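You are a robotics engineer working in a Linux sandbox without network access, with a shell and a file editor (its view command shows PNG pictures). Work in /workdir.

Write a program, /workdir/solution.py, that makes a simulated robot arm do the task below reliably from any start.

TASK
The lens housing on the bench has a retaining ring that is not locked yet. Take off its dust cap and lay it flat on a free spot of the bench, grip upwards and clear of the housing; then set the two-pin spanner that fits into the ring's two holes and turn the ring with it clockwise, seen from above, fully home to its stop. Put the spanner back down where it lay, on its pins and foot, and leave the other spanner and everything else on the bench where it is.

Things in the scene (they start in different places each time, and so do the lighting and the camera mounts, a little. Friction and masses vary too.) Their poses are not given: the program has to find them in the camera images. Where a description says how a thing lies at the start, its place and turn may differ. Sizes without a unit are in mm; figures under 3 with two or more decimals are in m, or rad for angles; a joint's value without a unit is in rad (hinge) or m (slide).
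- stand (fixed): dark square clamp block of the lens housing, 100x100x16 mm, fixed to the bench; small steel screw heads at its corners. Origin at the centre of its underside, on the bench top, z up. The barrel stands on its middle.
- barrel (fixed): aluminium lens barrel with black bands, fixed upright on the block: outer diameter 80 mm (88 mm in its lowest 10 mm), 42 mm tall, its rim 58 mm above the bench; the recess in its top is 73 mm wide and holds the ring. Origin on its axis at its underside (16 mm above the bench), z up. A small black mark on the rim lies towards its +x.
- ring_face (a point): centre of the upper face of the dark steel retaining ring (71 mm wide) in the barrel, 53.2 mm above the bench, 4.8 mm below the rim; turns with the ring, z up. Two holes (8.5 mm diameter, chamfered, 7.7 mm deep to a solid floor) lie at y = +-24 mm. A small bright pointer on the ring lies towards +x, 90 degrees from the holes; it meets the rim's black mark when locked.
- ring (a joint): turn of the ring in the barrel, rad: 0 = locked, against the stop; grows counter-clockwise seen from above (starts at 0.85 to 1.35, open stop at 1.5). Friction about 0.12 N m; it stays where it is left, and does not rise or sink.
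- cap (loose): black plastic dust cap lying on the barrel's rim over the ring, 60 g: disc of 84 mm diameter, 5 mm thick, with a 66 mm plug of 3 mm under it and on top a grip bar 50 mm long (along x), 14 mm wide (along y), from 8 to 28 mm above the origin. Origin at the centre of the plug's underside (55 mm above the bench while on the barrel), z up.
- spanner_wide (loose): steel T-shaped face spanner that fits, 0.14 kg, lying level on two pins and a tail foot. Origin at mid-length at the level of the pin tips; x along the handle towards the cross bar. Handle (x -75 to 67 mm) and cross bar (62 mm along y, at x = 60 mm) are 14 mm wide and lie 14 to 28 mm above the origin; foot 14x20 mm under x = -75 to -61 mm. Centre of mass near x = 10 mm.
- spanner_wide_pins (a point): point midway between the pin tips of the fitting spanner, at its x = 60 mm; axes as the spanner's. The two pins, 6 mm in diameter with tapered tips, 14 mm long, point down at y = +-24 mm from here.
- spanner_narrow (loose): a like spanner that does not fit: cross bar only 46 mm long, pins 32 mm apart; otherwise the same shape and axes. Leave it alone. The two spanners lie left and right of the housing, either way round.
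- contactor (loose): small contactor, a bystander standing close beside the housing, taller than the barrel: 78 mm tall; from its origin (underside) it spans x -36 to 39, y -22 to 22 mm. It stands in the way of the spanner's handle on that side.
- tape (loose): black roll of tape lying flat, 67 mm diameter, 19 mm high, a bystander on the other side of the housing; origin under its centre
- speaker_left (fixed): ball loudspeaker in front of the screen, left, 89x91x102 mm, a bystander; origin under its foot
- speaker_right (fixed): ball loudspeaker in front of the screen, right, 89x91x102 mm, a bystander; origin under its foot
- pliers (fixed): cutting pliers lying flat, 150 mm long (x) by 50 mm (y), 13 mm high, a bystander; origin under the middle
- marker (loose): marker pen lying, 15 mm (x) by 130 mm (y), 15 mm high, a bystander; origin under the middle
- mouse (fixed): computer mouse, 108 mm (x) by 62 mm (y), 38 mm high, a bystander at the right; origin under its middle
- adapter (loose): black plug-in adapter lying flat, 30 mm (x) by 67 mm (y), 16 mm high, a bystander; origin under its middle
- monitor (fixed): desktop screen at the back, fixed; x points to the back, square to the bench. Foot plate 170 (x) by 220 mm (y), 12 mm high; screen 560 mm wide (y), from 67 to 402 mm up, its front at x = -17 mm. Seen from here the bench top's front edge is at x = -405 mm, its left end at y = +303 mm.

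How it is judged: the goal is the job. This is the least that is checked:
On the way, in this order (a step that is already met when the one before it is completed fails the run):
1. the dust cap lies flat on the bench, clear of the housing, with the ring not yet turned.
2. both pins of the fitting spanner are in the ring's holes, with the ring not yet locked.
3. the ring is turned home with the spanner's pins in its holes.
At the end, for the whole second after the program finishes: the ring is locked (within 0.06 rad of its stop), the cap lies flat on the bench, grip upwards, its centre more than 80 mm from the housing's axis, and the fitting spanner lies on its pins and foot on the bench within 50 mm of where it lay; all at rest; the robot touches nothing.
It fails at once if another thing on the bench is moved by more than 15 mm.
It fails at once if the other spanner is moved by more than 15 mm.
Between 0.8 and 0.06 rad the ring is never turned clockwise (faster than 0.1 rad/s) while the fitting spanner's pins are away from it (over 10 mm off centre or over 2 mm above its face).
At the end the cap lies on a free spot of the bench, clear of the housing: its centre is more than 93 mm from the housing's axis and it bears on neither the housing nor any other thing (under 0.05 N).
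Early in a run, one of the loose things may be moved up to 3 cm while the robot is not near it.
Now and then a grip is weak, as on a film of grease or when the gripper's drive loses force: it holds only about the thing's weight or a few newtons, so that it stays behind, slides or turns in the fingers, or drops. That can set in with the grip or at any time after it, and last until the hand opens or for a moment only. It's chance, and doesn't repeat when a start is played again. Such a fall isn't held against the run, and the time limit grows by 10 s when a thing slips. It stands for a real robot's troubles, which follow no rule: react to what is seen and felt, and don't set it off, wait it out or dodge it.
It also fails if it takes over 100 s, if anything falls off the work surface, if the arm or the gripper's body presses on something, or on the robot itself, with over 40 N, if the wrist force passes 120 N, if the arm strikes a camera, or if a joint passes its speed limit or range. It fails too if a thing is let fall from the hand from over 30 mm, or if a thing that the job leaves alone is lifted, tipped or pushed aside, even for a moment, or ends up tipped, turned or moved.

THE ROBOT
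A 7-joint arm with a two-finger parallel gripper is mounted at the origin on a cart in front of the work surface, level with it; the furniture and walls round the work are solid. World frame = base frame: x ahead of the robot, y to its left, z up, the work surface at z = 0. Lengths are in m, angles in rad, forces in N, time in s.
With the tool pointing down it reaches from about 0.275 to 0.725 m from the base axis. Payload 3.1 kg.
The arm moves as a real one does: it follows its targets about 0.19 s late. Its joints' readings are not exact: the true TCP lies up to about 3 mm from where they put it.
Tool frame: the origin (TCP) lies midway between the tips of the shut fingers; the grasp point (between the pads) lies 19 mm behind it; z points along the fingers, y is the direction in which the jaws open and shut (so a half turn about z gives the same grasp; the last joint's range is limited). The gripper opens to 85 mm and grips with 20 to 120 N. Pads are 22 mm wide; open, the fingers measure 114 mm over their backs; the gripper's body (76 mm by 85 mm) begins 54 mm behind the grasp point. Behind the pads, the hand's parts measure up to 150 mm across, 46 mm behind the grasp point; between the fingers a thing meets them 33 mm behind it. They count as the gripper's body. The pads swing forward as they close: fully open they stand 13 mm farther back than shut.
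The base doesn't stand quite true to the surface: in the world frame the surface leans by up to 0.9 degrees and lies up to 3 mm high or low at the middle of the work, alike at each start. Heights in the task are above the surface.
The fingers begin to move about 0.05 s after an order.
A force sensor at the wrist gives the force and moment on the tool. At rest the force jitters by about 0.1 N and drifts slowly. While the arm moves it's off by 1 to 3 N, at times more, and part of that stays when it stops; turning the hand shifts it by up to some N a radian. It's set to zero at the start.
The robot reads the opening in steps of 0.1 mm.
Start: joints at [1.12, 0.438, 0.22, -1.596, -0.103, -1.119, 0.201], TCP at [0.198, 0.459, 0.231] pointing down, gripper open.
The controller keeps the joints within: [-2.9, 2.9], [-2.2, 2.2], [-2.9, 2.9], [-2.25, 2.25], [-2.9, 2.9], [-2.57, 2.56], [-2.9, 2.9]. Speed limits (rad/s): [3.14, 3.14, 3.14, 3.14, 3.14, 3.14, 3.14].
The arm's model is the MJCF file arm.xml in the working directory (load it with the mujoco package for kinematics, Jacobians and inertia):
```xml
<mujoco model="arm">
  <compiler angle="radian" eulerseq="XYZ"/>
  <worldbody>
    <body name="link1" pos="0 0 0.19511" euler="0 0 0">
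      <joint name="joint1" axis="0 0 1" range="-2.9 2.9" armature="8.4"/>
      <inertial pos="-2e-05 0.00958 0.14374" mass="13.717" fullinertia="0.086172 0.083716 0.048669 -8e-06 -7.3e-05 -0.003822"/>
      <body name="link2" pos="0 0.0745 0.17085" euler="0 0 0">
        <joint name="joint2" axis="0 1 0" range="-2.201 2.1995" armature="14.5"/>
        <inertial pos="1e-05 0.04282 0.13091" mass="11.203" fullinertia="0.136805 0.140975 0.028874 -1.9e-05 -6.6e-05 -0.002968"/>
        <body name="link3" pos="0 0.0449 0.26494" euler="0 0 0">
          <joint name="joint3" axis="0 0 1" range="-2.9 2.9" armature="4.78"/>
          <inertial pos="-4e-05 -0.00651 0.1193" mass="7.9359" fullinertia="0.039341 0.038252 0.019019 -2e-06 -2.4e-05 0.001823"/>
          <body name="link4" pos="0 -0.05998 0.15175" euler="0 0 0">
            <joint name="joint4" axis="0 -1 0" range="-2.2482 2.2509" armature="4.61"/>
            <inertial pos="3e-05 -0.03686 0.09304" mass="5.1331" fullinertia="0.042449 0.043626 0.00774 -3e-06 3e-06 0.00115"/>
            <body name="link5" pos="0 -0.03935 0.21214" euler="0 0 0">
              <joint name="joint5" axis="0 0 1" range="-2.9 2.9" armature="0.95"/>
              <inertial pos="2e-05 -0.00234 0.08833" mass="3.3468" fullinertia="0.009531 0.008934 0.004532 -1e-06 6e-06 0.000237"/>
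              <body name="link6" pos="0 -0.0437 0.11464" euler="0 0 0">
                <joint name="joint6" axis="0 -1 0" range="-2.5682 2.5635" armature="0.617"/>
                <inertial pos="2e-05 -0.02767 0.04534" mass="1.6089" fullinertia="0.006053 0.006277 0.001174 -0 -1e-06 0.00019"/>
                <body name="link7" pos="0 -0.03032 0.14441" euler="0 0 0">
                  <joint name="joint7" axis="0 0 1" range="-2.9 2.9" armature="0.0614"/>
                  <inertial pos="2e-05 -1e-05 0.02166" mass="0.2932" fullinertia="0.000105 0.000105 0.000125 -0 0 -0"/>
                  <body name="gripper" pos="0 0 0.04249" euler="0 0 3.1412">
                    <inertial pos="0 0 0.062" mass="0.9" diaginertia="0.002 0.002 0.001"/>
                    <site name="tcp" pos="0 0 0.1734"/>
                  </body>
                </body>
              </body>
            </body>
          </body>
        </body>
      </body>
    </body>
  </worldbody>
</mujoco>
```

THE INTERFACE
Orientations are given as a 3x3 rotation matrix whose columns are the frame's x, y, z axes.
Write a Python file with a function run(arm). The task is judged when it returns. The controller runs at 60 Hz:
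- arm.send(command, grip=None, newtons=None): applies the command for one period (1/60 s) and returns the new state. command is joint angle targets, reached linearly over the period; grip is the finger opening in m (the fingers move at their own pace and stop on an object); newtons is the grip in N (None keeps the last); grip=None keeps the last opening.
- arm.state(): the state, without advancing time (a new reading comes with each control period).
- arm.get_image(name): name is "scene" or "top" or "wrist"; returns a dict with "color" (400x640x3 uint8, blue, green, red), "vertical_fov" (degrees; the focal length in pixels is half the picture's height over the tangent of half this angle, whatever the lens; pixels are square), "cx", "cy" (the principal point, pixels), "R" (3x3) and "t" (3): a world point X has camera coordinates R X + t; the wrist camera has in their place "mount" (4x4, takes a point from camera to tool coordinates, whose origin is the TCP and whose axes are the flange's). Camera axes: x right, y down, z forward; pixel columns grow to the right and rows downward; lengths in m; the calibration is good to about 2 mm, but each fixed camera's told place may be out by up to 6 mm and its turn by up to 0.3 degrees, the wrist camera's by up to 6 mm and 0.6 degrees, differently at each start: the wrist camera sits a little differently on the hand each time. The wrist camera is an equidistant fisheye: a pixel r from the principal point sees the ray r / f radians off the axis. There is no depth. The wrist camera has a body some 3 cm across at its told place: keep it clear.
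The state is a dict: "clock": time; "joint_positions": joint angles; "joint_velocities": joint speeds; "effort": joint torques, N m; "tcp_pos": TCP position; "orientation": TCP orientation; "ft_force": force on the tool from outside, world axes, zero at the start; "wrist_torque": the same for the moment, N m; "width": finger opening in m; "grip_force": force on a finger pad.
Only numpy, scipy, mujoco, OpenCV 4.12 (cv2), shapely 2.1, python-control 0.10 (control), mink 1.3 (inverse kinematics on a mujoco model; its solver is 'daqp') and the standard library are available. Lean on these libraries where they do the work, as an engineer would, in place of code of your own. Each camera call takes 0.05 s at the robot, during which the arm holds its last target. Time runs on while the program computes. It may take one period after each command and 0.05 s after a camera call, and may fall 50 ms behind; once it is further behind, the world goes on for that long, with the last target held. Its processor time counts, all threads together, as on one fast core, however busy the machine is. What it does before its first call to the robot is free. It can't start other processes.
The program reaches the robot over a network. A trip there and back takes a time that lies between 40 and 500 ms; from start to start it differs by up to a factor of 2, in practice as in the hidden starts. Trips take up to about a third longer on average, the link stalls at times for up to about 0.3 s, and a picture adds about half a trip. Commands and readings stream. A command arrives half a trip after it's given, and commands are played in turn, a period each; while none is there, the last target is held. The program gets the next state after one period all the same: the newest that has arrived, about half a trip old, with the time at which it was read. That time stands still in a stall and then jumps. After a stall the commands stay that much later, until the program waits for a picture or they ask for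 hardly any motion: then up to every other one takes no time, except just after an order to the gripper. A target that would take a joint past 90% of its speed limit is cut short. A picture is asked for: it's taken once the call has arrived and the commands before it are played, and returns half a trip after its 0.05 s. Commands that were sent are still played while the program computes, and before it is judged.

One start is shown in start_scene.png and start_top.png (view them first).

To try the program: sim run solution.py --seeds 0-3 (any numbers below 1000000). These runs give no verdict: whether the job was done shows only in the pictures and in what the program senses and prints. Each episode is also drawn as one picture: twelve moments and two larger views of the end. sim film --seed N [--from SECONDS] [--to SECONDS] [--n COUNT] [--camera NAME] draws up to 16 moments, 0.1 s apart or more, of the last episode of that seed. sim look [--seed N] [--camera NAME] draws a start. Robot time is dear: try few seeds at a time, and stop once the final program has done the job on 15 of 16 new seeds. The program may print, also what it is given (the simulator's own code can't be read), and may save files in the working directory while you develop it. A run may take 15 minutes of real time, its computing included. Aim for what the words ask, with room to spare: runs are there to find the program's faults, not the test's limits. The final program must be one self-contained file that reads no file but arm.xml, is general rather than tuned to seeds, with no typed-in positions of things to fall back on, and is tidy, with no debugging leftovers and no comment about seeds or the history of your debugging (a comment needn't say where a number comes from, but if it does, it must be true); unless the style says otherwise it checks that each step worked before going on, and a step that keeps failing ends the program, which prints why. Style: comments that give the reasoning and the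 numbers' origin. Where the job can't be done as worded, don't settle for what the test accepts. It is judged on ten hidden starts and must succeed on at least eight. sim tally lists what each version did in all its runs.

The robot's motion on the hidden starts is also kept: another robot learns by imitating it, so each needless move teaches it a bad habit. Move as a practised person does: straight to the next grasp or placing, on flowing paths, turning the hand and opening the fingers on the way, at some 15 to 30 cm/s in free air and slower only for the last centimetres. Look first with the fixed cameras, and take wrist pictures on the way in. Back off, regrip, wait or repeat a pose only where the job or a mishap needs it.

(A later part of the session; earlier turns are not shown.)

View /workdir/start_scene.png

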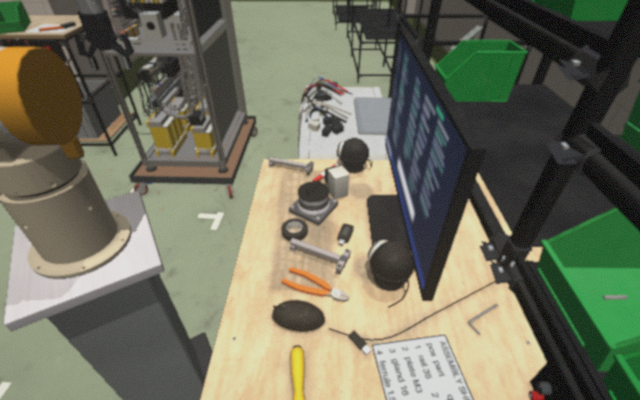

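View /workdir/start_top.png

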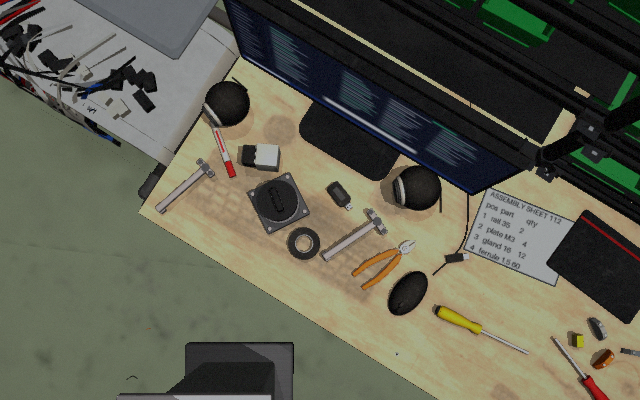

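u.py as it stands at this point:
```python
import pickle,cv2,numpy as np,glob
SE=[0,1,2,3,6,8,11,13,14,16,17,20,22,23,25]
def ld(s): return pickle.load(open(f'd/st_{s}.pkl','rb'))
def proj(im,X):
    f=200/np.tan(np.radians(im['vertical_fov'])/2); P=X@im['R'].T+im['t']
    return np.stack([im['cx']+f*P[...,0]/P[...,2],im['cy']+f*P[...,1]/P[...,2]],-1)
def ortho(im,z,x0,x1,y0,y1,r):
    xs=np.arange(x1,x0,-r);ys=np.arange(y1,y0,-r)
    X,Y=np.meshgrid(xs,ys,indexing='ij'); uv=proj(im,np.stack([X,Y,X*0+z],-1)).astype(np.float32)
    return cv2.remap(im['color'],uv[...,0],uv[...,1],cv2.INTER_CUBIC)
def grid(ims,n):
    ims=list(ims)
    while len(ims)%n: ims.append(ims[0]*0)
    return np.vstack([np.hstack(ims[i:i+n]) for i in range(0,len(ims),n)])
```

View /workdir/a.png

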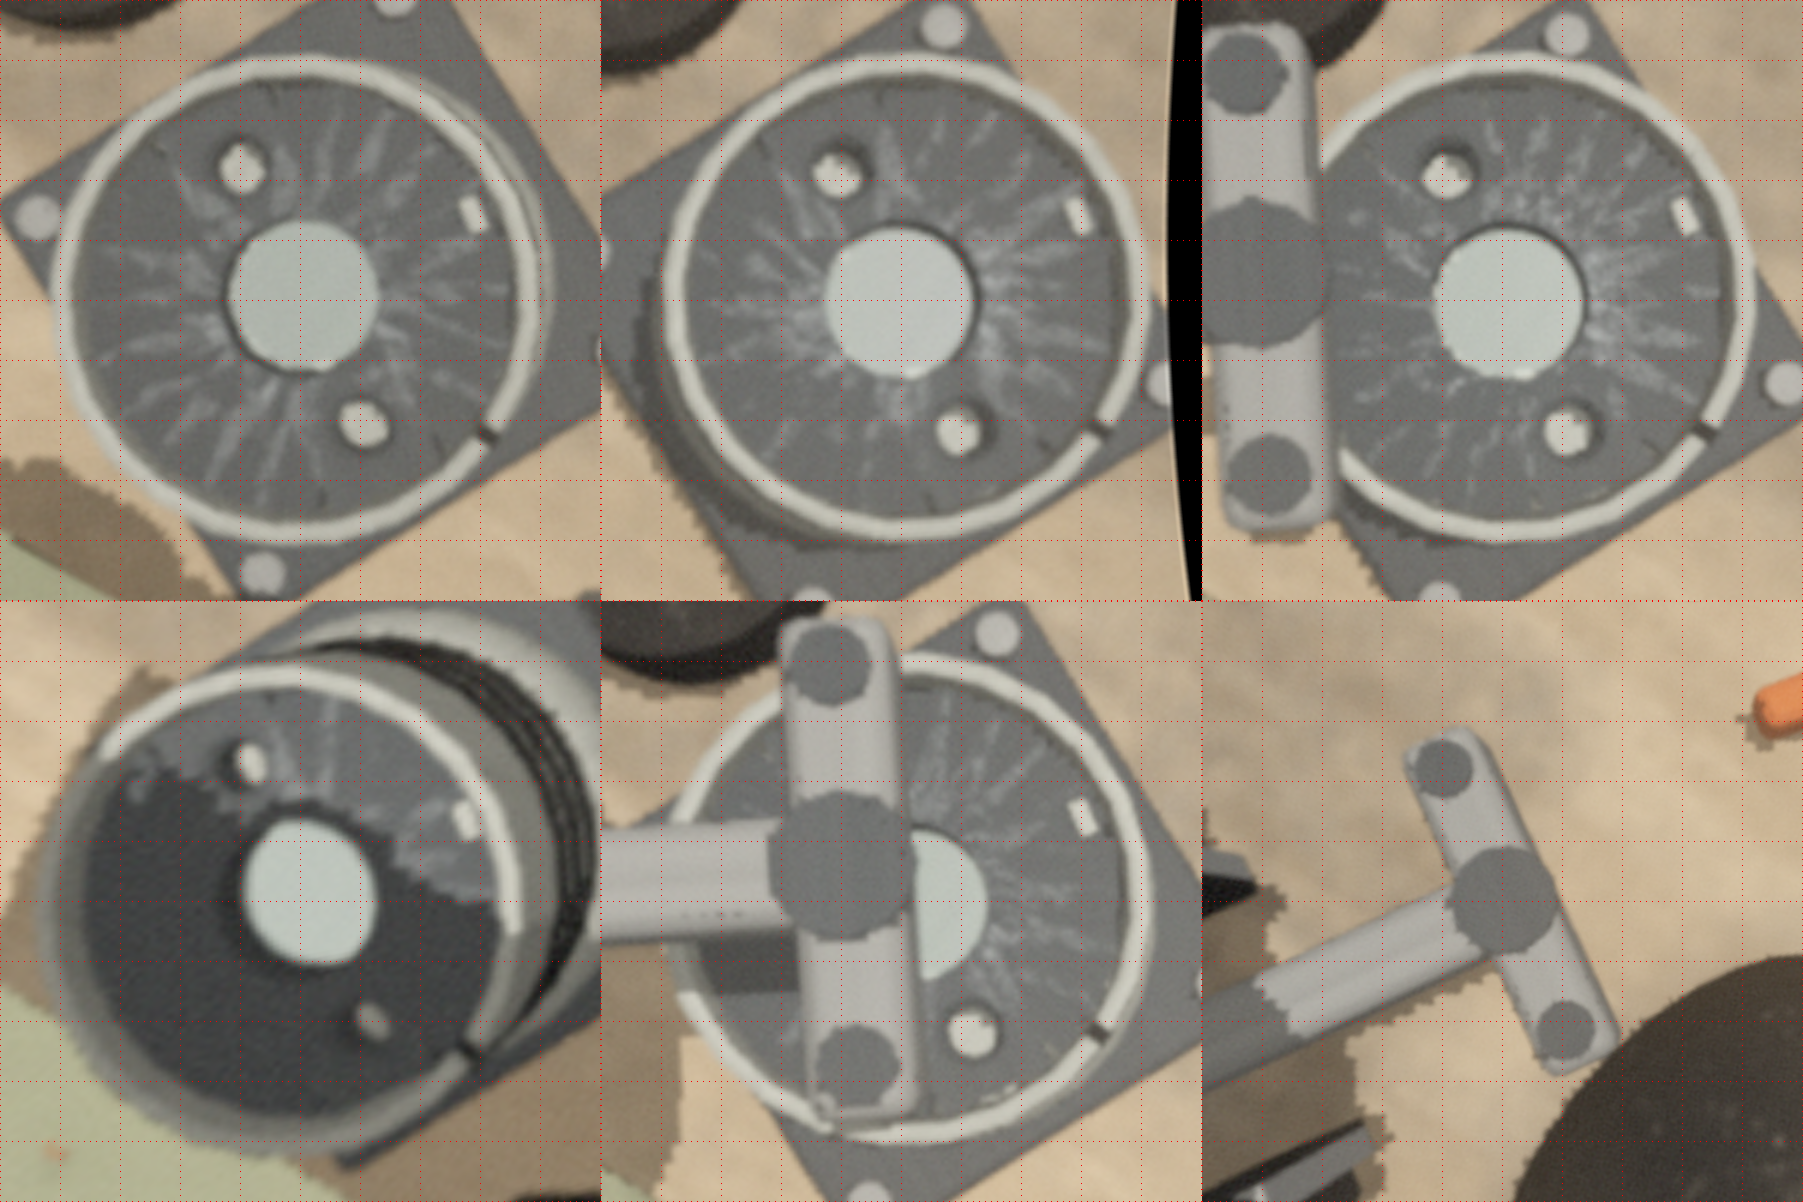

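```bash
cd /workdir; mkdir -p src; cat > src/a_head.py <<'E'
"""Lock the retaining ring of a lens housing with a two-pin spanner.

The top camera gives the layout of the bench to about a centimetre. Each grasp, and the entry of
the pins, is then aimed with a wrist picture taken on the way in, by fitting the part's outline
to the picture's edges. Touch tells when a thing is down and when the ring is at its stop.

Units are m, rad, N and s. A pose is (x, y, z, yaw, pitch, roll). The hand's pose is that of a
frame at the TCP with z pointing up the hand and x towards the wrist camera, so that a level
part and the hand that holds it differ only by a shift.
"""
from typing import NamedTuple

import cv2
import mink
import mujoco
import numpy as np
from scipy import ndimage
from scipy.optimize import least_squares
from scipy.spatial.transform import Rotation

# Sizes from the task's description. Heights are above the bench.
STAND_HALF, STAND_TOP = 0.050, 0.016
RIM_OUTER, RIM_INNER, RIM_TOP = 0.040, 0.0365, 0.058
RING_FACE, HOLE_DEPTH, PIN_Y = 0.0532, 0.0077, 0.024
CAP_RADIUS, CAP_SEAT, CAP_DISC_TOP, CAP_TOP = 0.042, 0.055, 0.008, 0.028
BAR_HALF, BAR_BOTTOM, BAR_TOP = 0.007, 0.014, 0.028   # the spanner's handle and cross bar
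CROSS_HALF, TAIL = 0.031, -0.135     # the spanner's origin is put between its pin tips here
LOW_TOP, CONTACTOR_TOP, SPEAKER_TOP = 0.040, 0.078, 0.102   # the low things end at the mouse's 38

# Details that the description leaves out, measured in wrist pictures.
SCREW_XY, SCREW_RADIUS, SCREW_TOP = 0.0415, 0.0038, 0.017
HEAD_RADIUS, HUB_RADIUS, HEAD_TOP = 0.0048, 0.009, 0.0285   # dark discs on the cross bar
POINTER_R = 0.032
PAD_GAP = 0.001                      # each pad's face is seen this far outside the read opening


class Failure(Exception):
    """The job can't go on."""


class Mishap(Exception):
    """A step went wrong in a way that is worth another try."""


# ---------------------------------------------------------------------------- geometry

def pose(x=0.0, y=0.0, z=0.0, yaw=0.0, pitch=0.0, roll=0.0):
    return np.array([x, y, z, yaw, pitch, roll])


def matrix(p):
    m = np.eye(4)
    m[:3, :3] = Rotation.from_euler("ZYX", p[3:]).as_matrix()
    m[:3, 3] = p[:3]
    return m


def as_pose(m):
    return np.r_[m[:3, 3], Rotation.from_matrix(m[:3, :3]).as_euler("ZYX")]


def compose(a, b):
    """Pose b, given in the frame of a. The yaw stays on a's branch, as the wrist must."""
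    p = as_pose(matrix(a) @ matrix(b))
    p[3] = a[3] + wrap(p[3] - a[3])
    return p


def inverse(p):
    return as_pose(np.linalg.inv(matrix(p)))


def transform(m, points):
    return points @ m[:3, :3].T + m[:3, 3]


def wrap(angle, period=2 * np.pi):
    return (angle + period / 2) % period - period / 2


def heading(angle):
    return np.stack([np.cos(angle), np.sin(angle), np.zeros_like(angle)], axis=-1)


def lattice(*axes):
    """All combinations of the given values, one per row."""
    return np.stack(np.meshgrid(*axes, indexing="ij"), axis=-1).reshape(-1, len(axes))


def span(half, step):
    return step * np.arange(-round(half / step), round(half / step) + 1)

E
cat > src/b_vision.py <<'E'

# ---------------------------------------------------------------------------- pictures

class Grid:
    """A horizontal raster: rows run along y and columns along x."""

    def __init__(self, centre, half_x, half_y, step):
        self.step = step
        self.xs, self.ys = centre[0] + span(half_x, step), centre[1] + span(half_y, step)
        self.xy = np.stack(np.meshgrid(self.xs, self.ys), axis=-1)

    def at(self, z):
        return np.dstack([self.xy, np.full(self.xy.shape[:2], z)])

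    def distance(self, point):
        return np.linalg.norm(self.xy - point[:2], axis=-1)

    def lookup(self, layer, points):
        index = [(points[..., 1] - self.ys[0]) / self.step, (points[..., 0] - self.xs[0]) / self.step]
        return ndimage.map_coordinates(layer, index, order=1, mode="nearest")

    def gap(self, mask):
        """Distance from each cell to the nearest cell of the mask."""
        return self.step * cv2.distanceTransform((~mask).astype(np.uint8), cv2.DIST_L2, 5)


class View:
    """A picture and its camera. Two channels are kept, both logarithmic so that the level of the
    light drops out: brightness, and warmth = log(red / blue). Warmth is high on the wooden bench
    and low on metal, and shadows hardly change it."""

    def __init__(self, picture, to_camera, fisheye):
        self.to_camera, self.fisheye = to_camera, fisheye
        self.eye = np.linalg.inv(to_camera)[:3, 3]
        self.centre = np.array([picture["cx"], picture["cy"]])
        self.focal = len(picture["color"]) / 2 / np.tan(np.radians(picture["vertical_fov"]) / 2)
        # The offset of 12 grey levels keeps the noise of black areas from growing in the logarithm.
        colour = cv2.GaussianBlur(picture["color"].astype(np.float32), (0, 0), 0.6) + 12
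        self.channels = np.dstack([np.log(colour.mean(axis=2)), np.log(colour[..., 2] / colour[..., 0])])

    def project(self, points):
        p = transform(self.to_camera, points)
        if self.fisheye:
            radius = np.hypot(p[..., 0], p[..., 1]) + 1e-12
            scale = np.arctan2(radius, p[..., 2]) / radius
        else:
            scale = 1 / p[..., 2]
        return self.centre + self.focal * scale[..., None] * p[..., :2]

    def pixels(self, uv):
        """Both channels at a 2-D array of pixel positions."""
        return cv2.remap(self.channels, uv.astype(np.float32), None, cv2.INTER_LINEAR,
                         borderMode=cv2.BORDER_REPLICATE)

    def sample(self, points):
        """Brightness and warmth at a 2-D array of world points."""
        values = self.pixels(self.project(points))
        return values[..., 0], values[..., 1]

    def shows(self, points):
        uv = self.project(points)
        return np.all((uv > 1) & (uv < np.array(self.channels.shape[1::-1]) - 2), axis=-1)


# How (brightness, warmth) change across an edge, going outwards from the part.
DARK_PART, BRIGHT_PART, METAL_ON_WOOD = (1.0, 0.0), (-1.0, 0.0), (0.0, 1.0)


class Outline(NamedTuple):
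    """Points on a part's visible edges, in its own frame."""
    points: np.ndarray
    outward: np.ndarray
    contrast: np.ndarray

    def __add__(self, other):
        return Outline(*(np.vstack(pair) for pair in zip(self, other)))


def circle(centre, radius, contrast, count):
    outward = heading(np.arange(count) * 2 * np.pi / count)
    return Outline(np.array(centre) + radius * outward, outward, np.tile(contrast, (count, 1)))


def line(start, end, outward, contrast, count):
    return Outline(np.linspace(start, end, count), np.tile(outward, (count, 1)), np.tile(contrast, (count, 1)))


def best_fit(view, outline, guess, offsets, width):
    """Of the poses guess + (dx, dy, dz, dyaw), the one whose outline lies on the most contrast,
    taken `width` either side of it. Capping the contrast makes many fair edges beat a few strong."""
    local = np.stack([outline.points + width * outline.outward, outline.points - width * outline.outward])
    turns, which = np.unique(offsets[:, 3], return_inverse=True)
    turned = np.array([transform(matrix(guess + pose(yaw=t)), local) for t in turns])
    world = turned[which] + offsets[:, None, None, :3]
    values = view.pixels(view.project(world).reshape(len(offsets), -1, 2)).reshape(len(offsets), 2, -1, 2)
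    rise = np.sum((values[:, 0] - values[:, 1]) * outline.contrast, axis=-1)
    return guess + pose(*offsets[np.argmax(np.clip(rise, -0.25, 0.25).sum(axis=1))])


def fit_edges(view, outline, guess, spread, reaches=(4, 2.5, 1.5)):
    """Move the outline onto the picture's edges; `spread` is how far each of the six coordinates
    may plausibly be off (0 fixes it). Returns the pose and which points found their edge."""
    spread = np.array(spread)
    free = spread > 0
    shift = np.zeros(free.sum())

    def placed(u):
        p = guess.copy()
        p[free] += u * spread[free]
        return p

    for reach in reaches:
        m = matrix(placed(shift))
        uv = view.project(transform(m, outline.points))
        tangent = view.project(transform(m, outline.points + 1e-4 * np.cross([0, 0, 1], outline.outward))) - uv
        outward = view.project(transform(m, outline.points + 1e-4 * outline.outward)) - uv
        normal = tangent[:, ::-1] * [1, -1]
        normal *= (np.sign(np.sum(normal * outward, axis=1)) / np.linalg.norm(normal, axis=1))[:, None]
        steps = span(reach + 1, 0.125)
        values = view.pixels(uv[:, None] + normal[:, None] * steps[:, None])
        profile = np.sum(values * outline.contrast[:, None], axis=-1)
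        # The edge is found on the linear scale: the logarithm would pull it towards the dark side.
        sign = outline.contrast.sum(axis=1, keepdims=True)
        linear = sign * np.exp(sign * profile)
        peak = 8 + np.argmax(ndimage.gaussian_filter1d(linear, 5, axis=1, order=1)[:, 8:-8], axis=1)
        rows = np.arange(len(uv))
        found = profile[rows, peak + 8] - profile[rows, peak - 8] > 0.04
        found &= (np.abs(steps[peak]) < reach) & view.shows(transform(m, outline.points))
        edge = uv + normal * steps[peak, None]

        def misses(u):
            return np.sum((view.project(transform(matrix(placed(u)), outline.points)) - edge) * normal, axis=1)

        shift = least_squares(lambda u: np.r_[misses(u)[found], 0.4 * u], shift, loss="soft_l1",
                              f_scale=0.3, ftol=1e-4, max_nfev=15).x
    return placed(shift), found & (np.abs(misses(shift)) < 0.8)


def match(layer, grid, shape, half, yaws):
    """Slide a shape, turned to each yaw, over a layer. shape(x, y, grow) says which points lie in it.
    The score is the layer's mean inside less its mean in a band 4 to 10 mm outside.
    Returns the best score and its yaw for every cell."""
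    fine = 3                         # subsamples a cell, so that thin shapes aren't ragged
    size = 2 * int(half / grid.step + 1) + 1
    axis = (np.arange(size * fine) - (size * fine - 1) / 2) * grid.step / fine
    x, y = np.meshgrid(axis.astype(np.float32), axis.astype(np.float32))
    scores = []
    for yaw in yaws:
        c, s = np.float32([np.cos(yaw), np.sin(yaw)])
        u, v = c * x + s * y, c * y - s * x
        inside, band = shape(u, v, 0.0), shape(u, v, 0.010) & ~shape(u, v, 0.004)
        kernel = (inside / inside.sum() - band / band.sum()).astype(np.float32) * fine ** 2
        scores.append(cv2.filter2D(layer, -1, cv2.resize(kernel, (size, size), interpolation=cv2.INTER_AREA)))
    return np.max(scores, axis=0), np.asarray(yaws)[np.argmax(scores, axis=0)]


def peak_of(score):
    return np.unravel_index(np.argmax(score), score.shape)


def surfaces(view, grid, z):
    """How grey and how dark each cell looks beside the bench's wood, 0 to 1, and its warmth less
    the wood's. Wood is the only large warm surface, so the warmest fifth of the cells gives its level."""
    brightness, warmth = view.sample(grid.at(z))
    shown = view.shows(grid.at(z))
    warmth = warmth - np.percentile(warmth[shown], 80)
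    wood = np.median(brightness[shown & (np.abs(warmth) < 0.04)])
    grey = np.clip((-warmth - 0.04) / 0.2, 0, 1) * shown
    dark = np.clip((wood - brightness - 0.45) / 0.3, 0, 1) * shown
    return grey.astype(np.float32), dark.astype(np.float32), warmth


# ---------------------------------------------------------------------------- the parts

def calibrate_mount(picture, opening):
    """The wrist camera's true mount, from where the open pads appear. The told mount may be 6 mm
    out, more than the pins' play; the pads (22 mm wide, tips 13 mm back when open) are a target
    at the very distance where accuracy counts."""
    told = picture["mount"]
    view = View(picture, np.linalg.inv(told), fisheye=True)
    pads = None
    for side in (-1, 1):
        y, tip = side * (opening / 2 + PAD_GAP), -0.013
        face = (line((0.009, y, tip), (-0.009, y, tip), (0, -side, 0), DARK_PART, 14)
                + line((-0.011, y, tip - 0.003), (-0.011, y, tip - 0.020), (0, -side, 0), DARK_PART, 12)
                + line((0.011, y + side * 0.001, tip), (0.011, y + side * 0.005, tip), (1, 0, 0), DARK_PART, 8))
        pads = face if pads is None else pads + face
    # With its origin at the camera, the outline's pose is just the error of the mount.
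    pads = pads._replace(points=pads.points - told[:3, 3])
    offsets = lattice(span(0.009, 0.0006), span(0.009, 0.0006), span(0.006, 0.003), [0.0])
    start = best_fit(view, pads, pose(*told[:3, 3]), offsets, 0.0008)
    seen, found = fit_edges(view, pads, start, (0.004, 0.004, 0.004, 0.006, 0.001, 0.001))
    if found.mean() < 0.5:
        raise Failure("the wrist camera doesn't show the finger pads where they should be")
    return matrix(pose(*told[:3, 3])) @ np.linalg.inv(matrix(seen)) @ told


def stand_outline():
    """The stand's screws and sides, about an origin on the bench."""
    outline = None
    for k in range(4):
        out, along = heading(k * np.pi / 2), heading((k + 1) * np.pi / 2)
        middle = STAND_HALF * out + [0, 0, STAND_TOP]
        part = (circle(SCREW_XY * (out + along) + [0, 0, SCREW_TOP], SCREW_RADIUS, BRIGHT_PART, 14)
                + line(middle - 0.045 * along, middle + 0.045 * along, out, METAL_ON_WOOD, 10))
        outline = part if outline is None else outline + part
    return outline


def spanner_outline(pin_y=PIN_Y, handle_to=TAIL):
    """The three dark discs on the cross bar (the first 60 points), then the handle's sides."""
    outline = circle((0, 0, HEAD_TOP), HUB_RADIUS, DARK_PART, 20)
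    for side in (-1, 1):
        outline += circle((0, side * pin_y, HEAD_TOP), HEAD_RADIUS, DARK_PART, 20)
    level = BAR_TOP - 0.003          # the handle's upper edges are rounded
    if handle_to < -0.02:
        for side in (-1, 1):
            outline += line((-0.015, side * BAR_HALF, level), (handle_to + 0.018, side * BAR_HALF, level),
                            (0, side, 0), METAL_ON_WOOD, 16)
        outline += line((TAIL, -0.004, level), (TAIL, 0.004, level), (-1, 0, 0), METAL_ON_WOOD, 6)
    return outline


def spanner_shape(x, y, grow):
    """Either spanner's plan, about its middle: the band leaves out the cross bar's ends."""
    x = x - 0.060
    handle = (np.abs(y) < BAR_HALF + grow) & (x > TAIL - grow) & (x < 0)
    return handle | ((np.abs(x) < BAR_HALF + grow) & (np.abs(y) < 0.025))


def find_spanners(view, grid, z, yaws, count):
    """The best `count` T-shapes of steel whose top is at height z, as (score, pose)."""
    grey, dark, _ = surfaces(view, grid, z)
    score, yaw = match(grey * (1 - 0.7 * dark), grid, spanner_shape, 0.087, yaws)
    found = []
    for _ in range(count):
        cell = peak_of(score)
        found.append((score[cell], compose(pose(*grid.xy[cell], z - BAR_TOP, yaw[cell]), pose(x=0.060))))
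        score[grid.distance(grid.xy[cell]) < 0.08] = -1
    return found


def cross_bar_evidence(view, spanner):
    """Positive for the wide spanner: its dark pin heads lie at 24 mm from the middle, the narrow
    one's at 16, and only its cross bar reaches beyond 23 mm. Also returns the refined pose."""
    offsets = lattice(span(0.006, 0.001), span(0.004, 0.001), [0.0], span(0.06, 0.02))
    spanner = best_fit(view, spanner_outline(), spanner, offsets, 0.002)

    def at(y):
        points = lattice(span(0.002, 0.002), [-y, y], [BAR_TOP])
        return np.mean(view.sample(transform(matrix(spanner), points)[None]), axis=(1, 2))

    return at(0.016)[0] - at(PIN_Y)[0] + at(0.016)[1] - at(0.027)[1], spanner


def cap_bar_scores(view, cap, yaws):
    """How well the cap's grip bar shows at each yaw. It is black on black, and its sides may be
    lighter or darker, so the picture is averaged along the bar (which beats the noise) and
    any step across it counts. Both sides must show one: a shadow's edge has no twin."""
    across = span(0.012, 0.0005)
    strip = lattice(across, span(0.021, 0.001), [CAP_TOP - 0.002])[:, [1, 0, 2]]
    points = np.array([transform(matrix(pose(*cap[:3], yaw)), strip) for yaw in yaws])
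    profile = view.sample(points)[0].reshape(len(yaws), len(across), -1).mean(axis=2)
    energy = ndimage.gaussian_filter1d(profile, 1.5, axis=1, order=1) ** 2
    score = np.sqrt(energy[:, across > 0.004].sum(axis=1) * energy[:, across < -0.004].sum(axis=1))
    return score / np.median(score)


def find_ring(view, housing):
    """Returns the housing's refined pose, with the ring's yaw, and the turn left to the stop."""
    rim = (circle((0, 0, RIM_TOP), RIM_OUTER, BRIGHT_PART, 60)
           + circle((0, 0, RIM_TOP), RIM_INNER, DARK_PART, 60))
    offsets = lattice(span(0.005, 0.001), span(0.005, 0.001), span(0.004, 0.002), [0.0])
    start = best_fit(view, rim, pose(*housing[:3]), offsets, 0.0012)
    centre, found = fit_edges(view, rim, start, (0.003, 0.003, 0.003, 0, 0, 0), (2.5, 1.5))
    if found.mean() < 0.4:
        raise Mishap("the barrel's rim doesn't show")

    step = np.radians(0.5)
    angles = np.arange(720) * step

    def around(radius, z, along=0.0, out=0.0):
        """Brightness all round the axis, a little along the circle or out from it."""
        points = centre[:3] + (radius + out) * heading(angles) + along * heading(angles + np.pi / 2) + [0, 0, z]
        return view.sample(points[None])[0][0]

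    def spot(radius, z, inner, outer):
        """How much brighter a small patch is than the brighter of the two halves of a ring round it."""
        phases = np.arange(8) * np.pi / 4 + np.pi / 8
        inside, outside = ([around(radius, z, r * np.cos(a), r * np.sin(a)) for a in phases] for r in (inner, outer))
        return np.mean(inside, axis=0) - np.sort(outside, axis=0)[-4:].mean(axis=0)

    # The holes' floors are bright. Seen through the hole's mouth they seem to lie at half depth.
    hole_z = RING_FACE - HOLE_DEPTH / 2
    hole = np.clip(spot(PIN_Y, hole_z, 0.002, 0.0055), -0.3, 0.5)
    pointer = around(POINTER_R, RING_FACE) - np.maximum(around(POINTER_R, RING_FACE, 0.005),
                                                        around(POINTER_R, RING_FACE, -0.005))
    pointer = ndimage.uniform_filter1d(np.clip(pointer, -0.3, 0.5), 9, mode="wrap")
    yaw = angles[np.argmax(np.roll(hole, 180) + np.roll(hole, -180) + pointer)]
    holes = (circle((0, PIN_Y, hole_z), 0.0037, BRIGHT_PART, 16) + circle((0, -PIN_Y, hole_z), 0.0037, BRIGHT_PART, 16))
    ring, found = fit_edges(view, holes, centre + pose(yaw=yaw), (0.0005, 0.0005, 0, 0.03, 0, 0), (2.5, 1.5))
    if found.mean() < 0.4:
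        raise Mishap("the ring's holes don't show")

    middle = (RIM_OUTER + RIM_INNER) / 2
    mark = np.minimum(around(middle, RIM_TOP, 0.0025), around(middle, RIM_TOP, -0.0025)) - around(middle, RIM_TOP)
    turn = wrap(ring[3] - angles)
    mark = np.where((turn > -0.1) & (turn < 1.55), mark, 0)   # the ring's travel is 0 to 1.5
    if mark.max() < 0.12:
        raise Mishap("the mark on the rim doesn't show")
    return pose(*centre[:3], ring[3]), turn[np.argmax(mark)]

E
cat > t1.py <<'E'
import time
exec(open('src/a_head.py').read()+open('src/b_vision.py').read())
from u import SE,ld,pickle
D=[]
for s in SE:
    d=ld(s); t=time.time(); m=calibrate_mount(d['wrist'],d['s']['width']); t=time.time()-t
    e=np.r_[m[:3,3]-d['wrist']['mount'][:3,3],Rotation.from_matrix(m[:3,:3]@d['wrist']['mount'][:3,:3].T).as_rotvec()]*1e3
    D.append(e); print(s,e.round(1),round(t,3))
print(np.mean(D,0).round(2),np.std(D,0).round(2))
E
python t1.py
```

```text
0 [5.  0.  2.1 0.  0.3 8.4] 1.046
1 [ 4.1  5.1  1.1 -0.   0.4  1.1] 0.116
2 [ 6.  -0.2 -0.8  0.   0.3 -5. ] 0.115
Traceback (most recent call last):
  File "/workdir/t1.py", line 6, in <module>
    d=ld(s); t=time.time(); m=calibrate_mount(d['wrist'],d['s']['width']); t=time.time()-t
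                              ~~~~~~~~~~~~~~~^^^^^^^^^^^^^^^^^^^^^^^^^^^^
  File "<string>", line 286, in calibrate_mount
Failure: the wrist camera doesn't show the finger pads where they should be
```

```bash
cd /workdir; python - <<'E'
s=open('src/b_vision.py').read()
s=s.replace("""    outward: np.ndarray
    contrast""","""    along: np.ndarray
    outward: np.ndarray
    contrast""")
s=s.replace("""    return Outline(np.array(centre) + radius * outward, outward, np.tile(contrast, (count, 1)))""","""    return Outline(np.array(centre) + radius * outward, np.cross([0, 0, 1], outward), outward,
                   np.tile(contrast, (count, 1)))""")
s=s.replace("""    return Outline(np.linspace(start, end, count), np.tile(outward, (count, 1)), np.tile(contrast, (count, 1)))""","""    along = np.subtract(end, start) / np.linalg.norm(np.subtract(end, start))
    return Outline(np.linspace(start, end, count), *(np.tile(v, (count, 1)) for v in (along, outward, contrast)))""")
s=s.replace("1e-4 * np.cross([0, 0, 1], outline.outward)","1e-4 * outline.along")
s=s.replace("(0.004, 0.004, 0.004, 0.006, 0.001, 0.001)","(0.004, 0.004, 0.004, 0.006, 0.006, 0.006)")
open('src/b_vision.py','w').write(s)
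E
python t1.py; sed -i 's/(0.004, 0.004, 0.004, 0.006, 0.006, 0.006)/(0.004, 0.004, 0.004, 0.006, 0, 0)/' src/b_vision.py; python t1.py
```

```text
0 [ -7.2  -0.9  -7.   -2.9 102.4   6. ] 1.046
1 [-5.4  4.5 -6.3 -2.7 79.8 -0.7] 0.094
2 [-1.9 -0.2 -7.3  1.3 66.5 -5.9] 0.095
3 [-10.4   0.2  -5.6  -3.6  98.7  -0.1] 0.11
6 [-5.7 -0.9 -1.7 -0.6 65.2  1.8] 0.087
8 [ -9.1   3.1  -7.2   3.3 100.5  -4.2] 0.101
11 [-3.8  0.3 -9.6  7.4 83.1  1. ] 0.102
13 [-4.6 -0.8 -2.8 10.8 55.7 -1.1] 0.091
14 [-2.1 -0.5 -4.7 -0.5 54.6  0.2] 0.094
16 [-6.1  2.7 -4.9  4.6 91.6  2.1] 0.097
17 [-14.7   2.5  -4.8   5.3 107.5  -2.2] 0.092
20 [-8.6  0.9 -5.  -1.2 82.4  6.1] 0.094
22 [-7.   0.7 -9.8  0.6 88.6  6.4] 0.093
23 [ -9.9   0.4  -4.3   2.3 109.4  -2.5] 0.09
25 [ -7.9   4.7  -8.2  -3.2 101.5   6.7] 0.088
[-6.96  1.1  -5.94  1.39 85.84  0.91] [ 3.26  1.86  2.22  4.09 17.7   3.83]
0 [ 5.6 -0.5  0.8 -0.   0.   4.2] 0.093
1 [ 4.7  4.9 -0.3  0.  -0.  -1.1] 0.948
2 [ 6.7 -0.6 -2.2  0.   0.  -7.4] 0.084
3 [ 1.8  0.6  1.6 -0.  -0.  -0.1] 0.14
6 [ 2.3 -0.9  3.1  0.   0.   0.4] 0.08
8 [ 3.9  2.5 -0.2 -0.  -0.  -5.6] 0.091
11 [ 7.1 -1.2 -3.4  0.   0.  -2.9] 0.154
13 [ 2.5 -2.8  1.  -0.   0.  -7.3] 0.094
14 [ 4.7 -0.5 -0.4 -0.   0.  -0.5] 0.091
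16 [ 5.5  1.8  1.7  0.  -0.   0.7] 0.087
17 [-1.1  1.5  2.2 -0.  -0.  -3.2] 0.105
20 [ 1.7  1.   0.9 -0.  -0.   5.8] 0.09
22 [ 4.5  0.5 -3.3  0.  -0.   5. ] 0.085
23 [ 2.2  0.   2.9  0.  -0.  -3.7] 0.089
25 [ 5.   5.1 -0.6  0.   0.   5.2] 0.081
[ 3.8   0.76  0.25 -0.   -0.   -0.7 ] [2.12 2.08 1.97 0.   0.   4.24]
```

```bash
cd /workdir; cat > dbg.py <<'E'
import cv2, numpy as np
def install(G):
    """record every fit_edges call"""
    orig=G['fit_edges']; V=G['View']; rec=[]
    oi=V.__init__
    def init(s,p,*a,**k): oi(s,p,*a,**k); s.color=p['color']
    V.__init__=init
    def f(view,outline,guess,*a,**k):
        p,found=orig(view,outline,guess,*a,**k)
        rec.append((view,view.project(G['transform'](G['matrix'](p),outline.points)),found,p)); return p,found
    G['fit_edges']=f; return rec
def draw(r,size=480,g=.7):
    view,uv,found,p=r; c=(uv.max(0)+uv.min(0))/2; h=(uv.max(0)-uv.min(0)).max()/2+8; k=size/2/h
    M=np.array([[k,0,size/2-k*c[0]],[0,k,size/2-k*c[1]]]); a=cv2.warpAffine((255*(view.color/255.)**g).astype(np.uint8),M,(size,size),flags=cv2.INTER_CUBIC)
    for q,f in zip((uv-c)*k+size/2,found): cv2.circle(a,tuple(np.int32(q*16)),20,(0,255,0) if f else (0,0,255),-1,cv2.LINE_AA,4)
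    return a
E
cat > t1.py <<'E'
import time,dbg
exec(open('src/a_head.py').read()+open('src/b_vision.py').read())
from u import SE,ld,pickle,grid
rec=dbg.install(globals())
for s in (1,3,17):
    d=ld(s); m=calibrate_mount(d['wrist'],d['s']['width'])
cv2.imwrite('a.png',np.vstack([dbg.draw(r,1600)[520:1080] for r in rec]))
E
python t1.py
```

View /workdir/a.png

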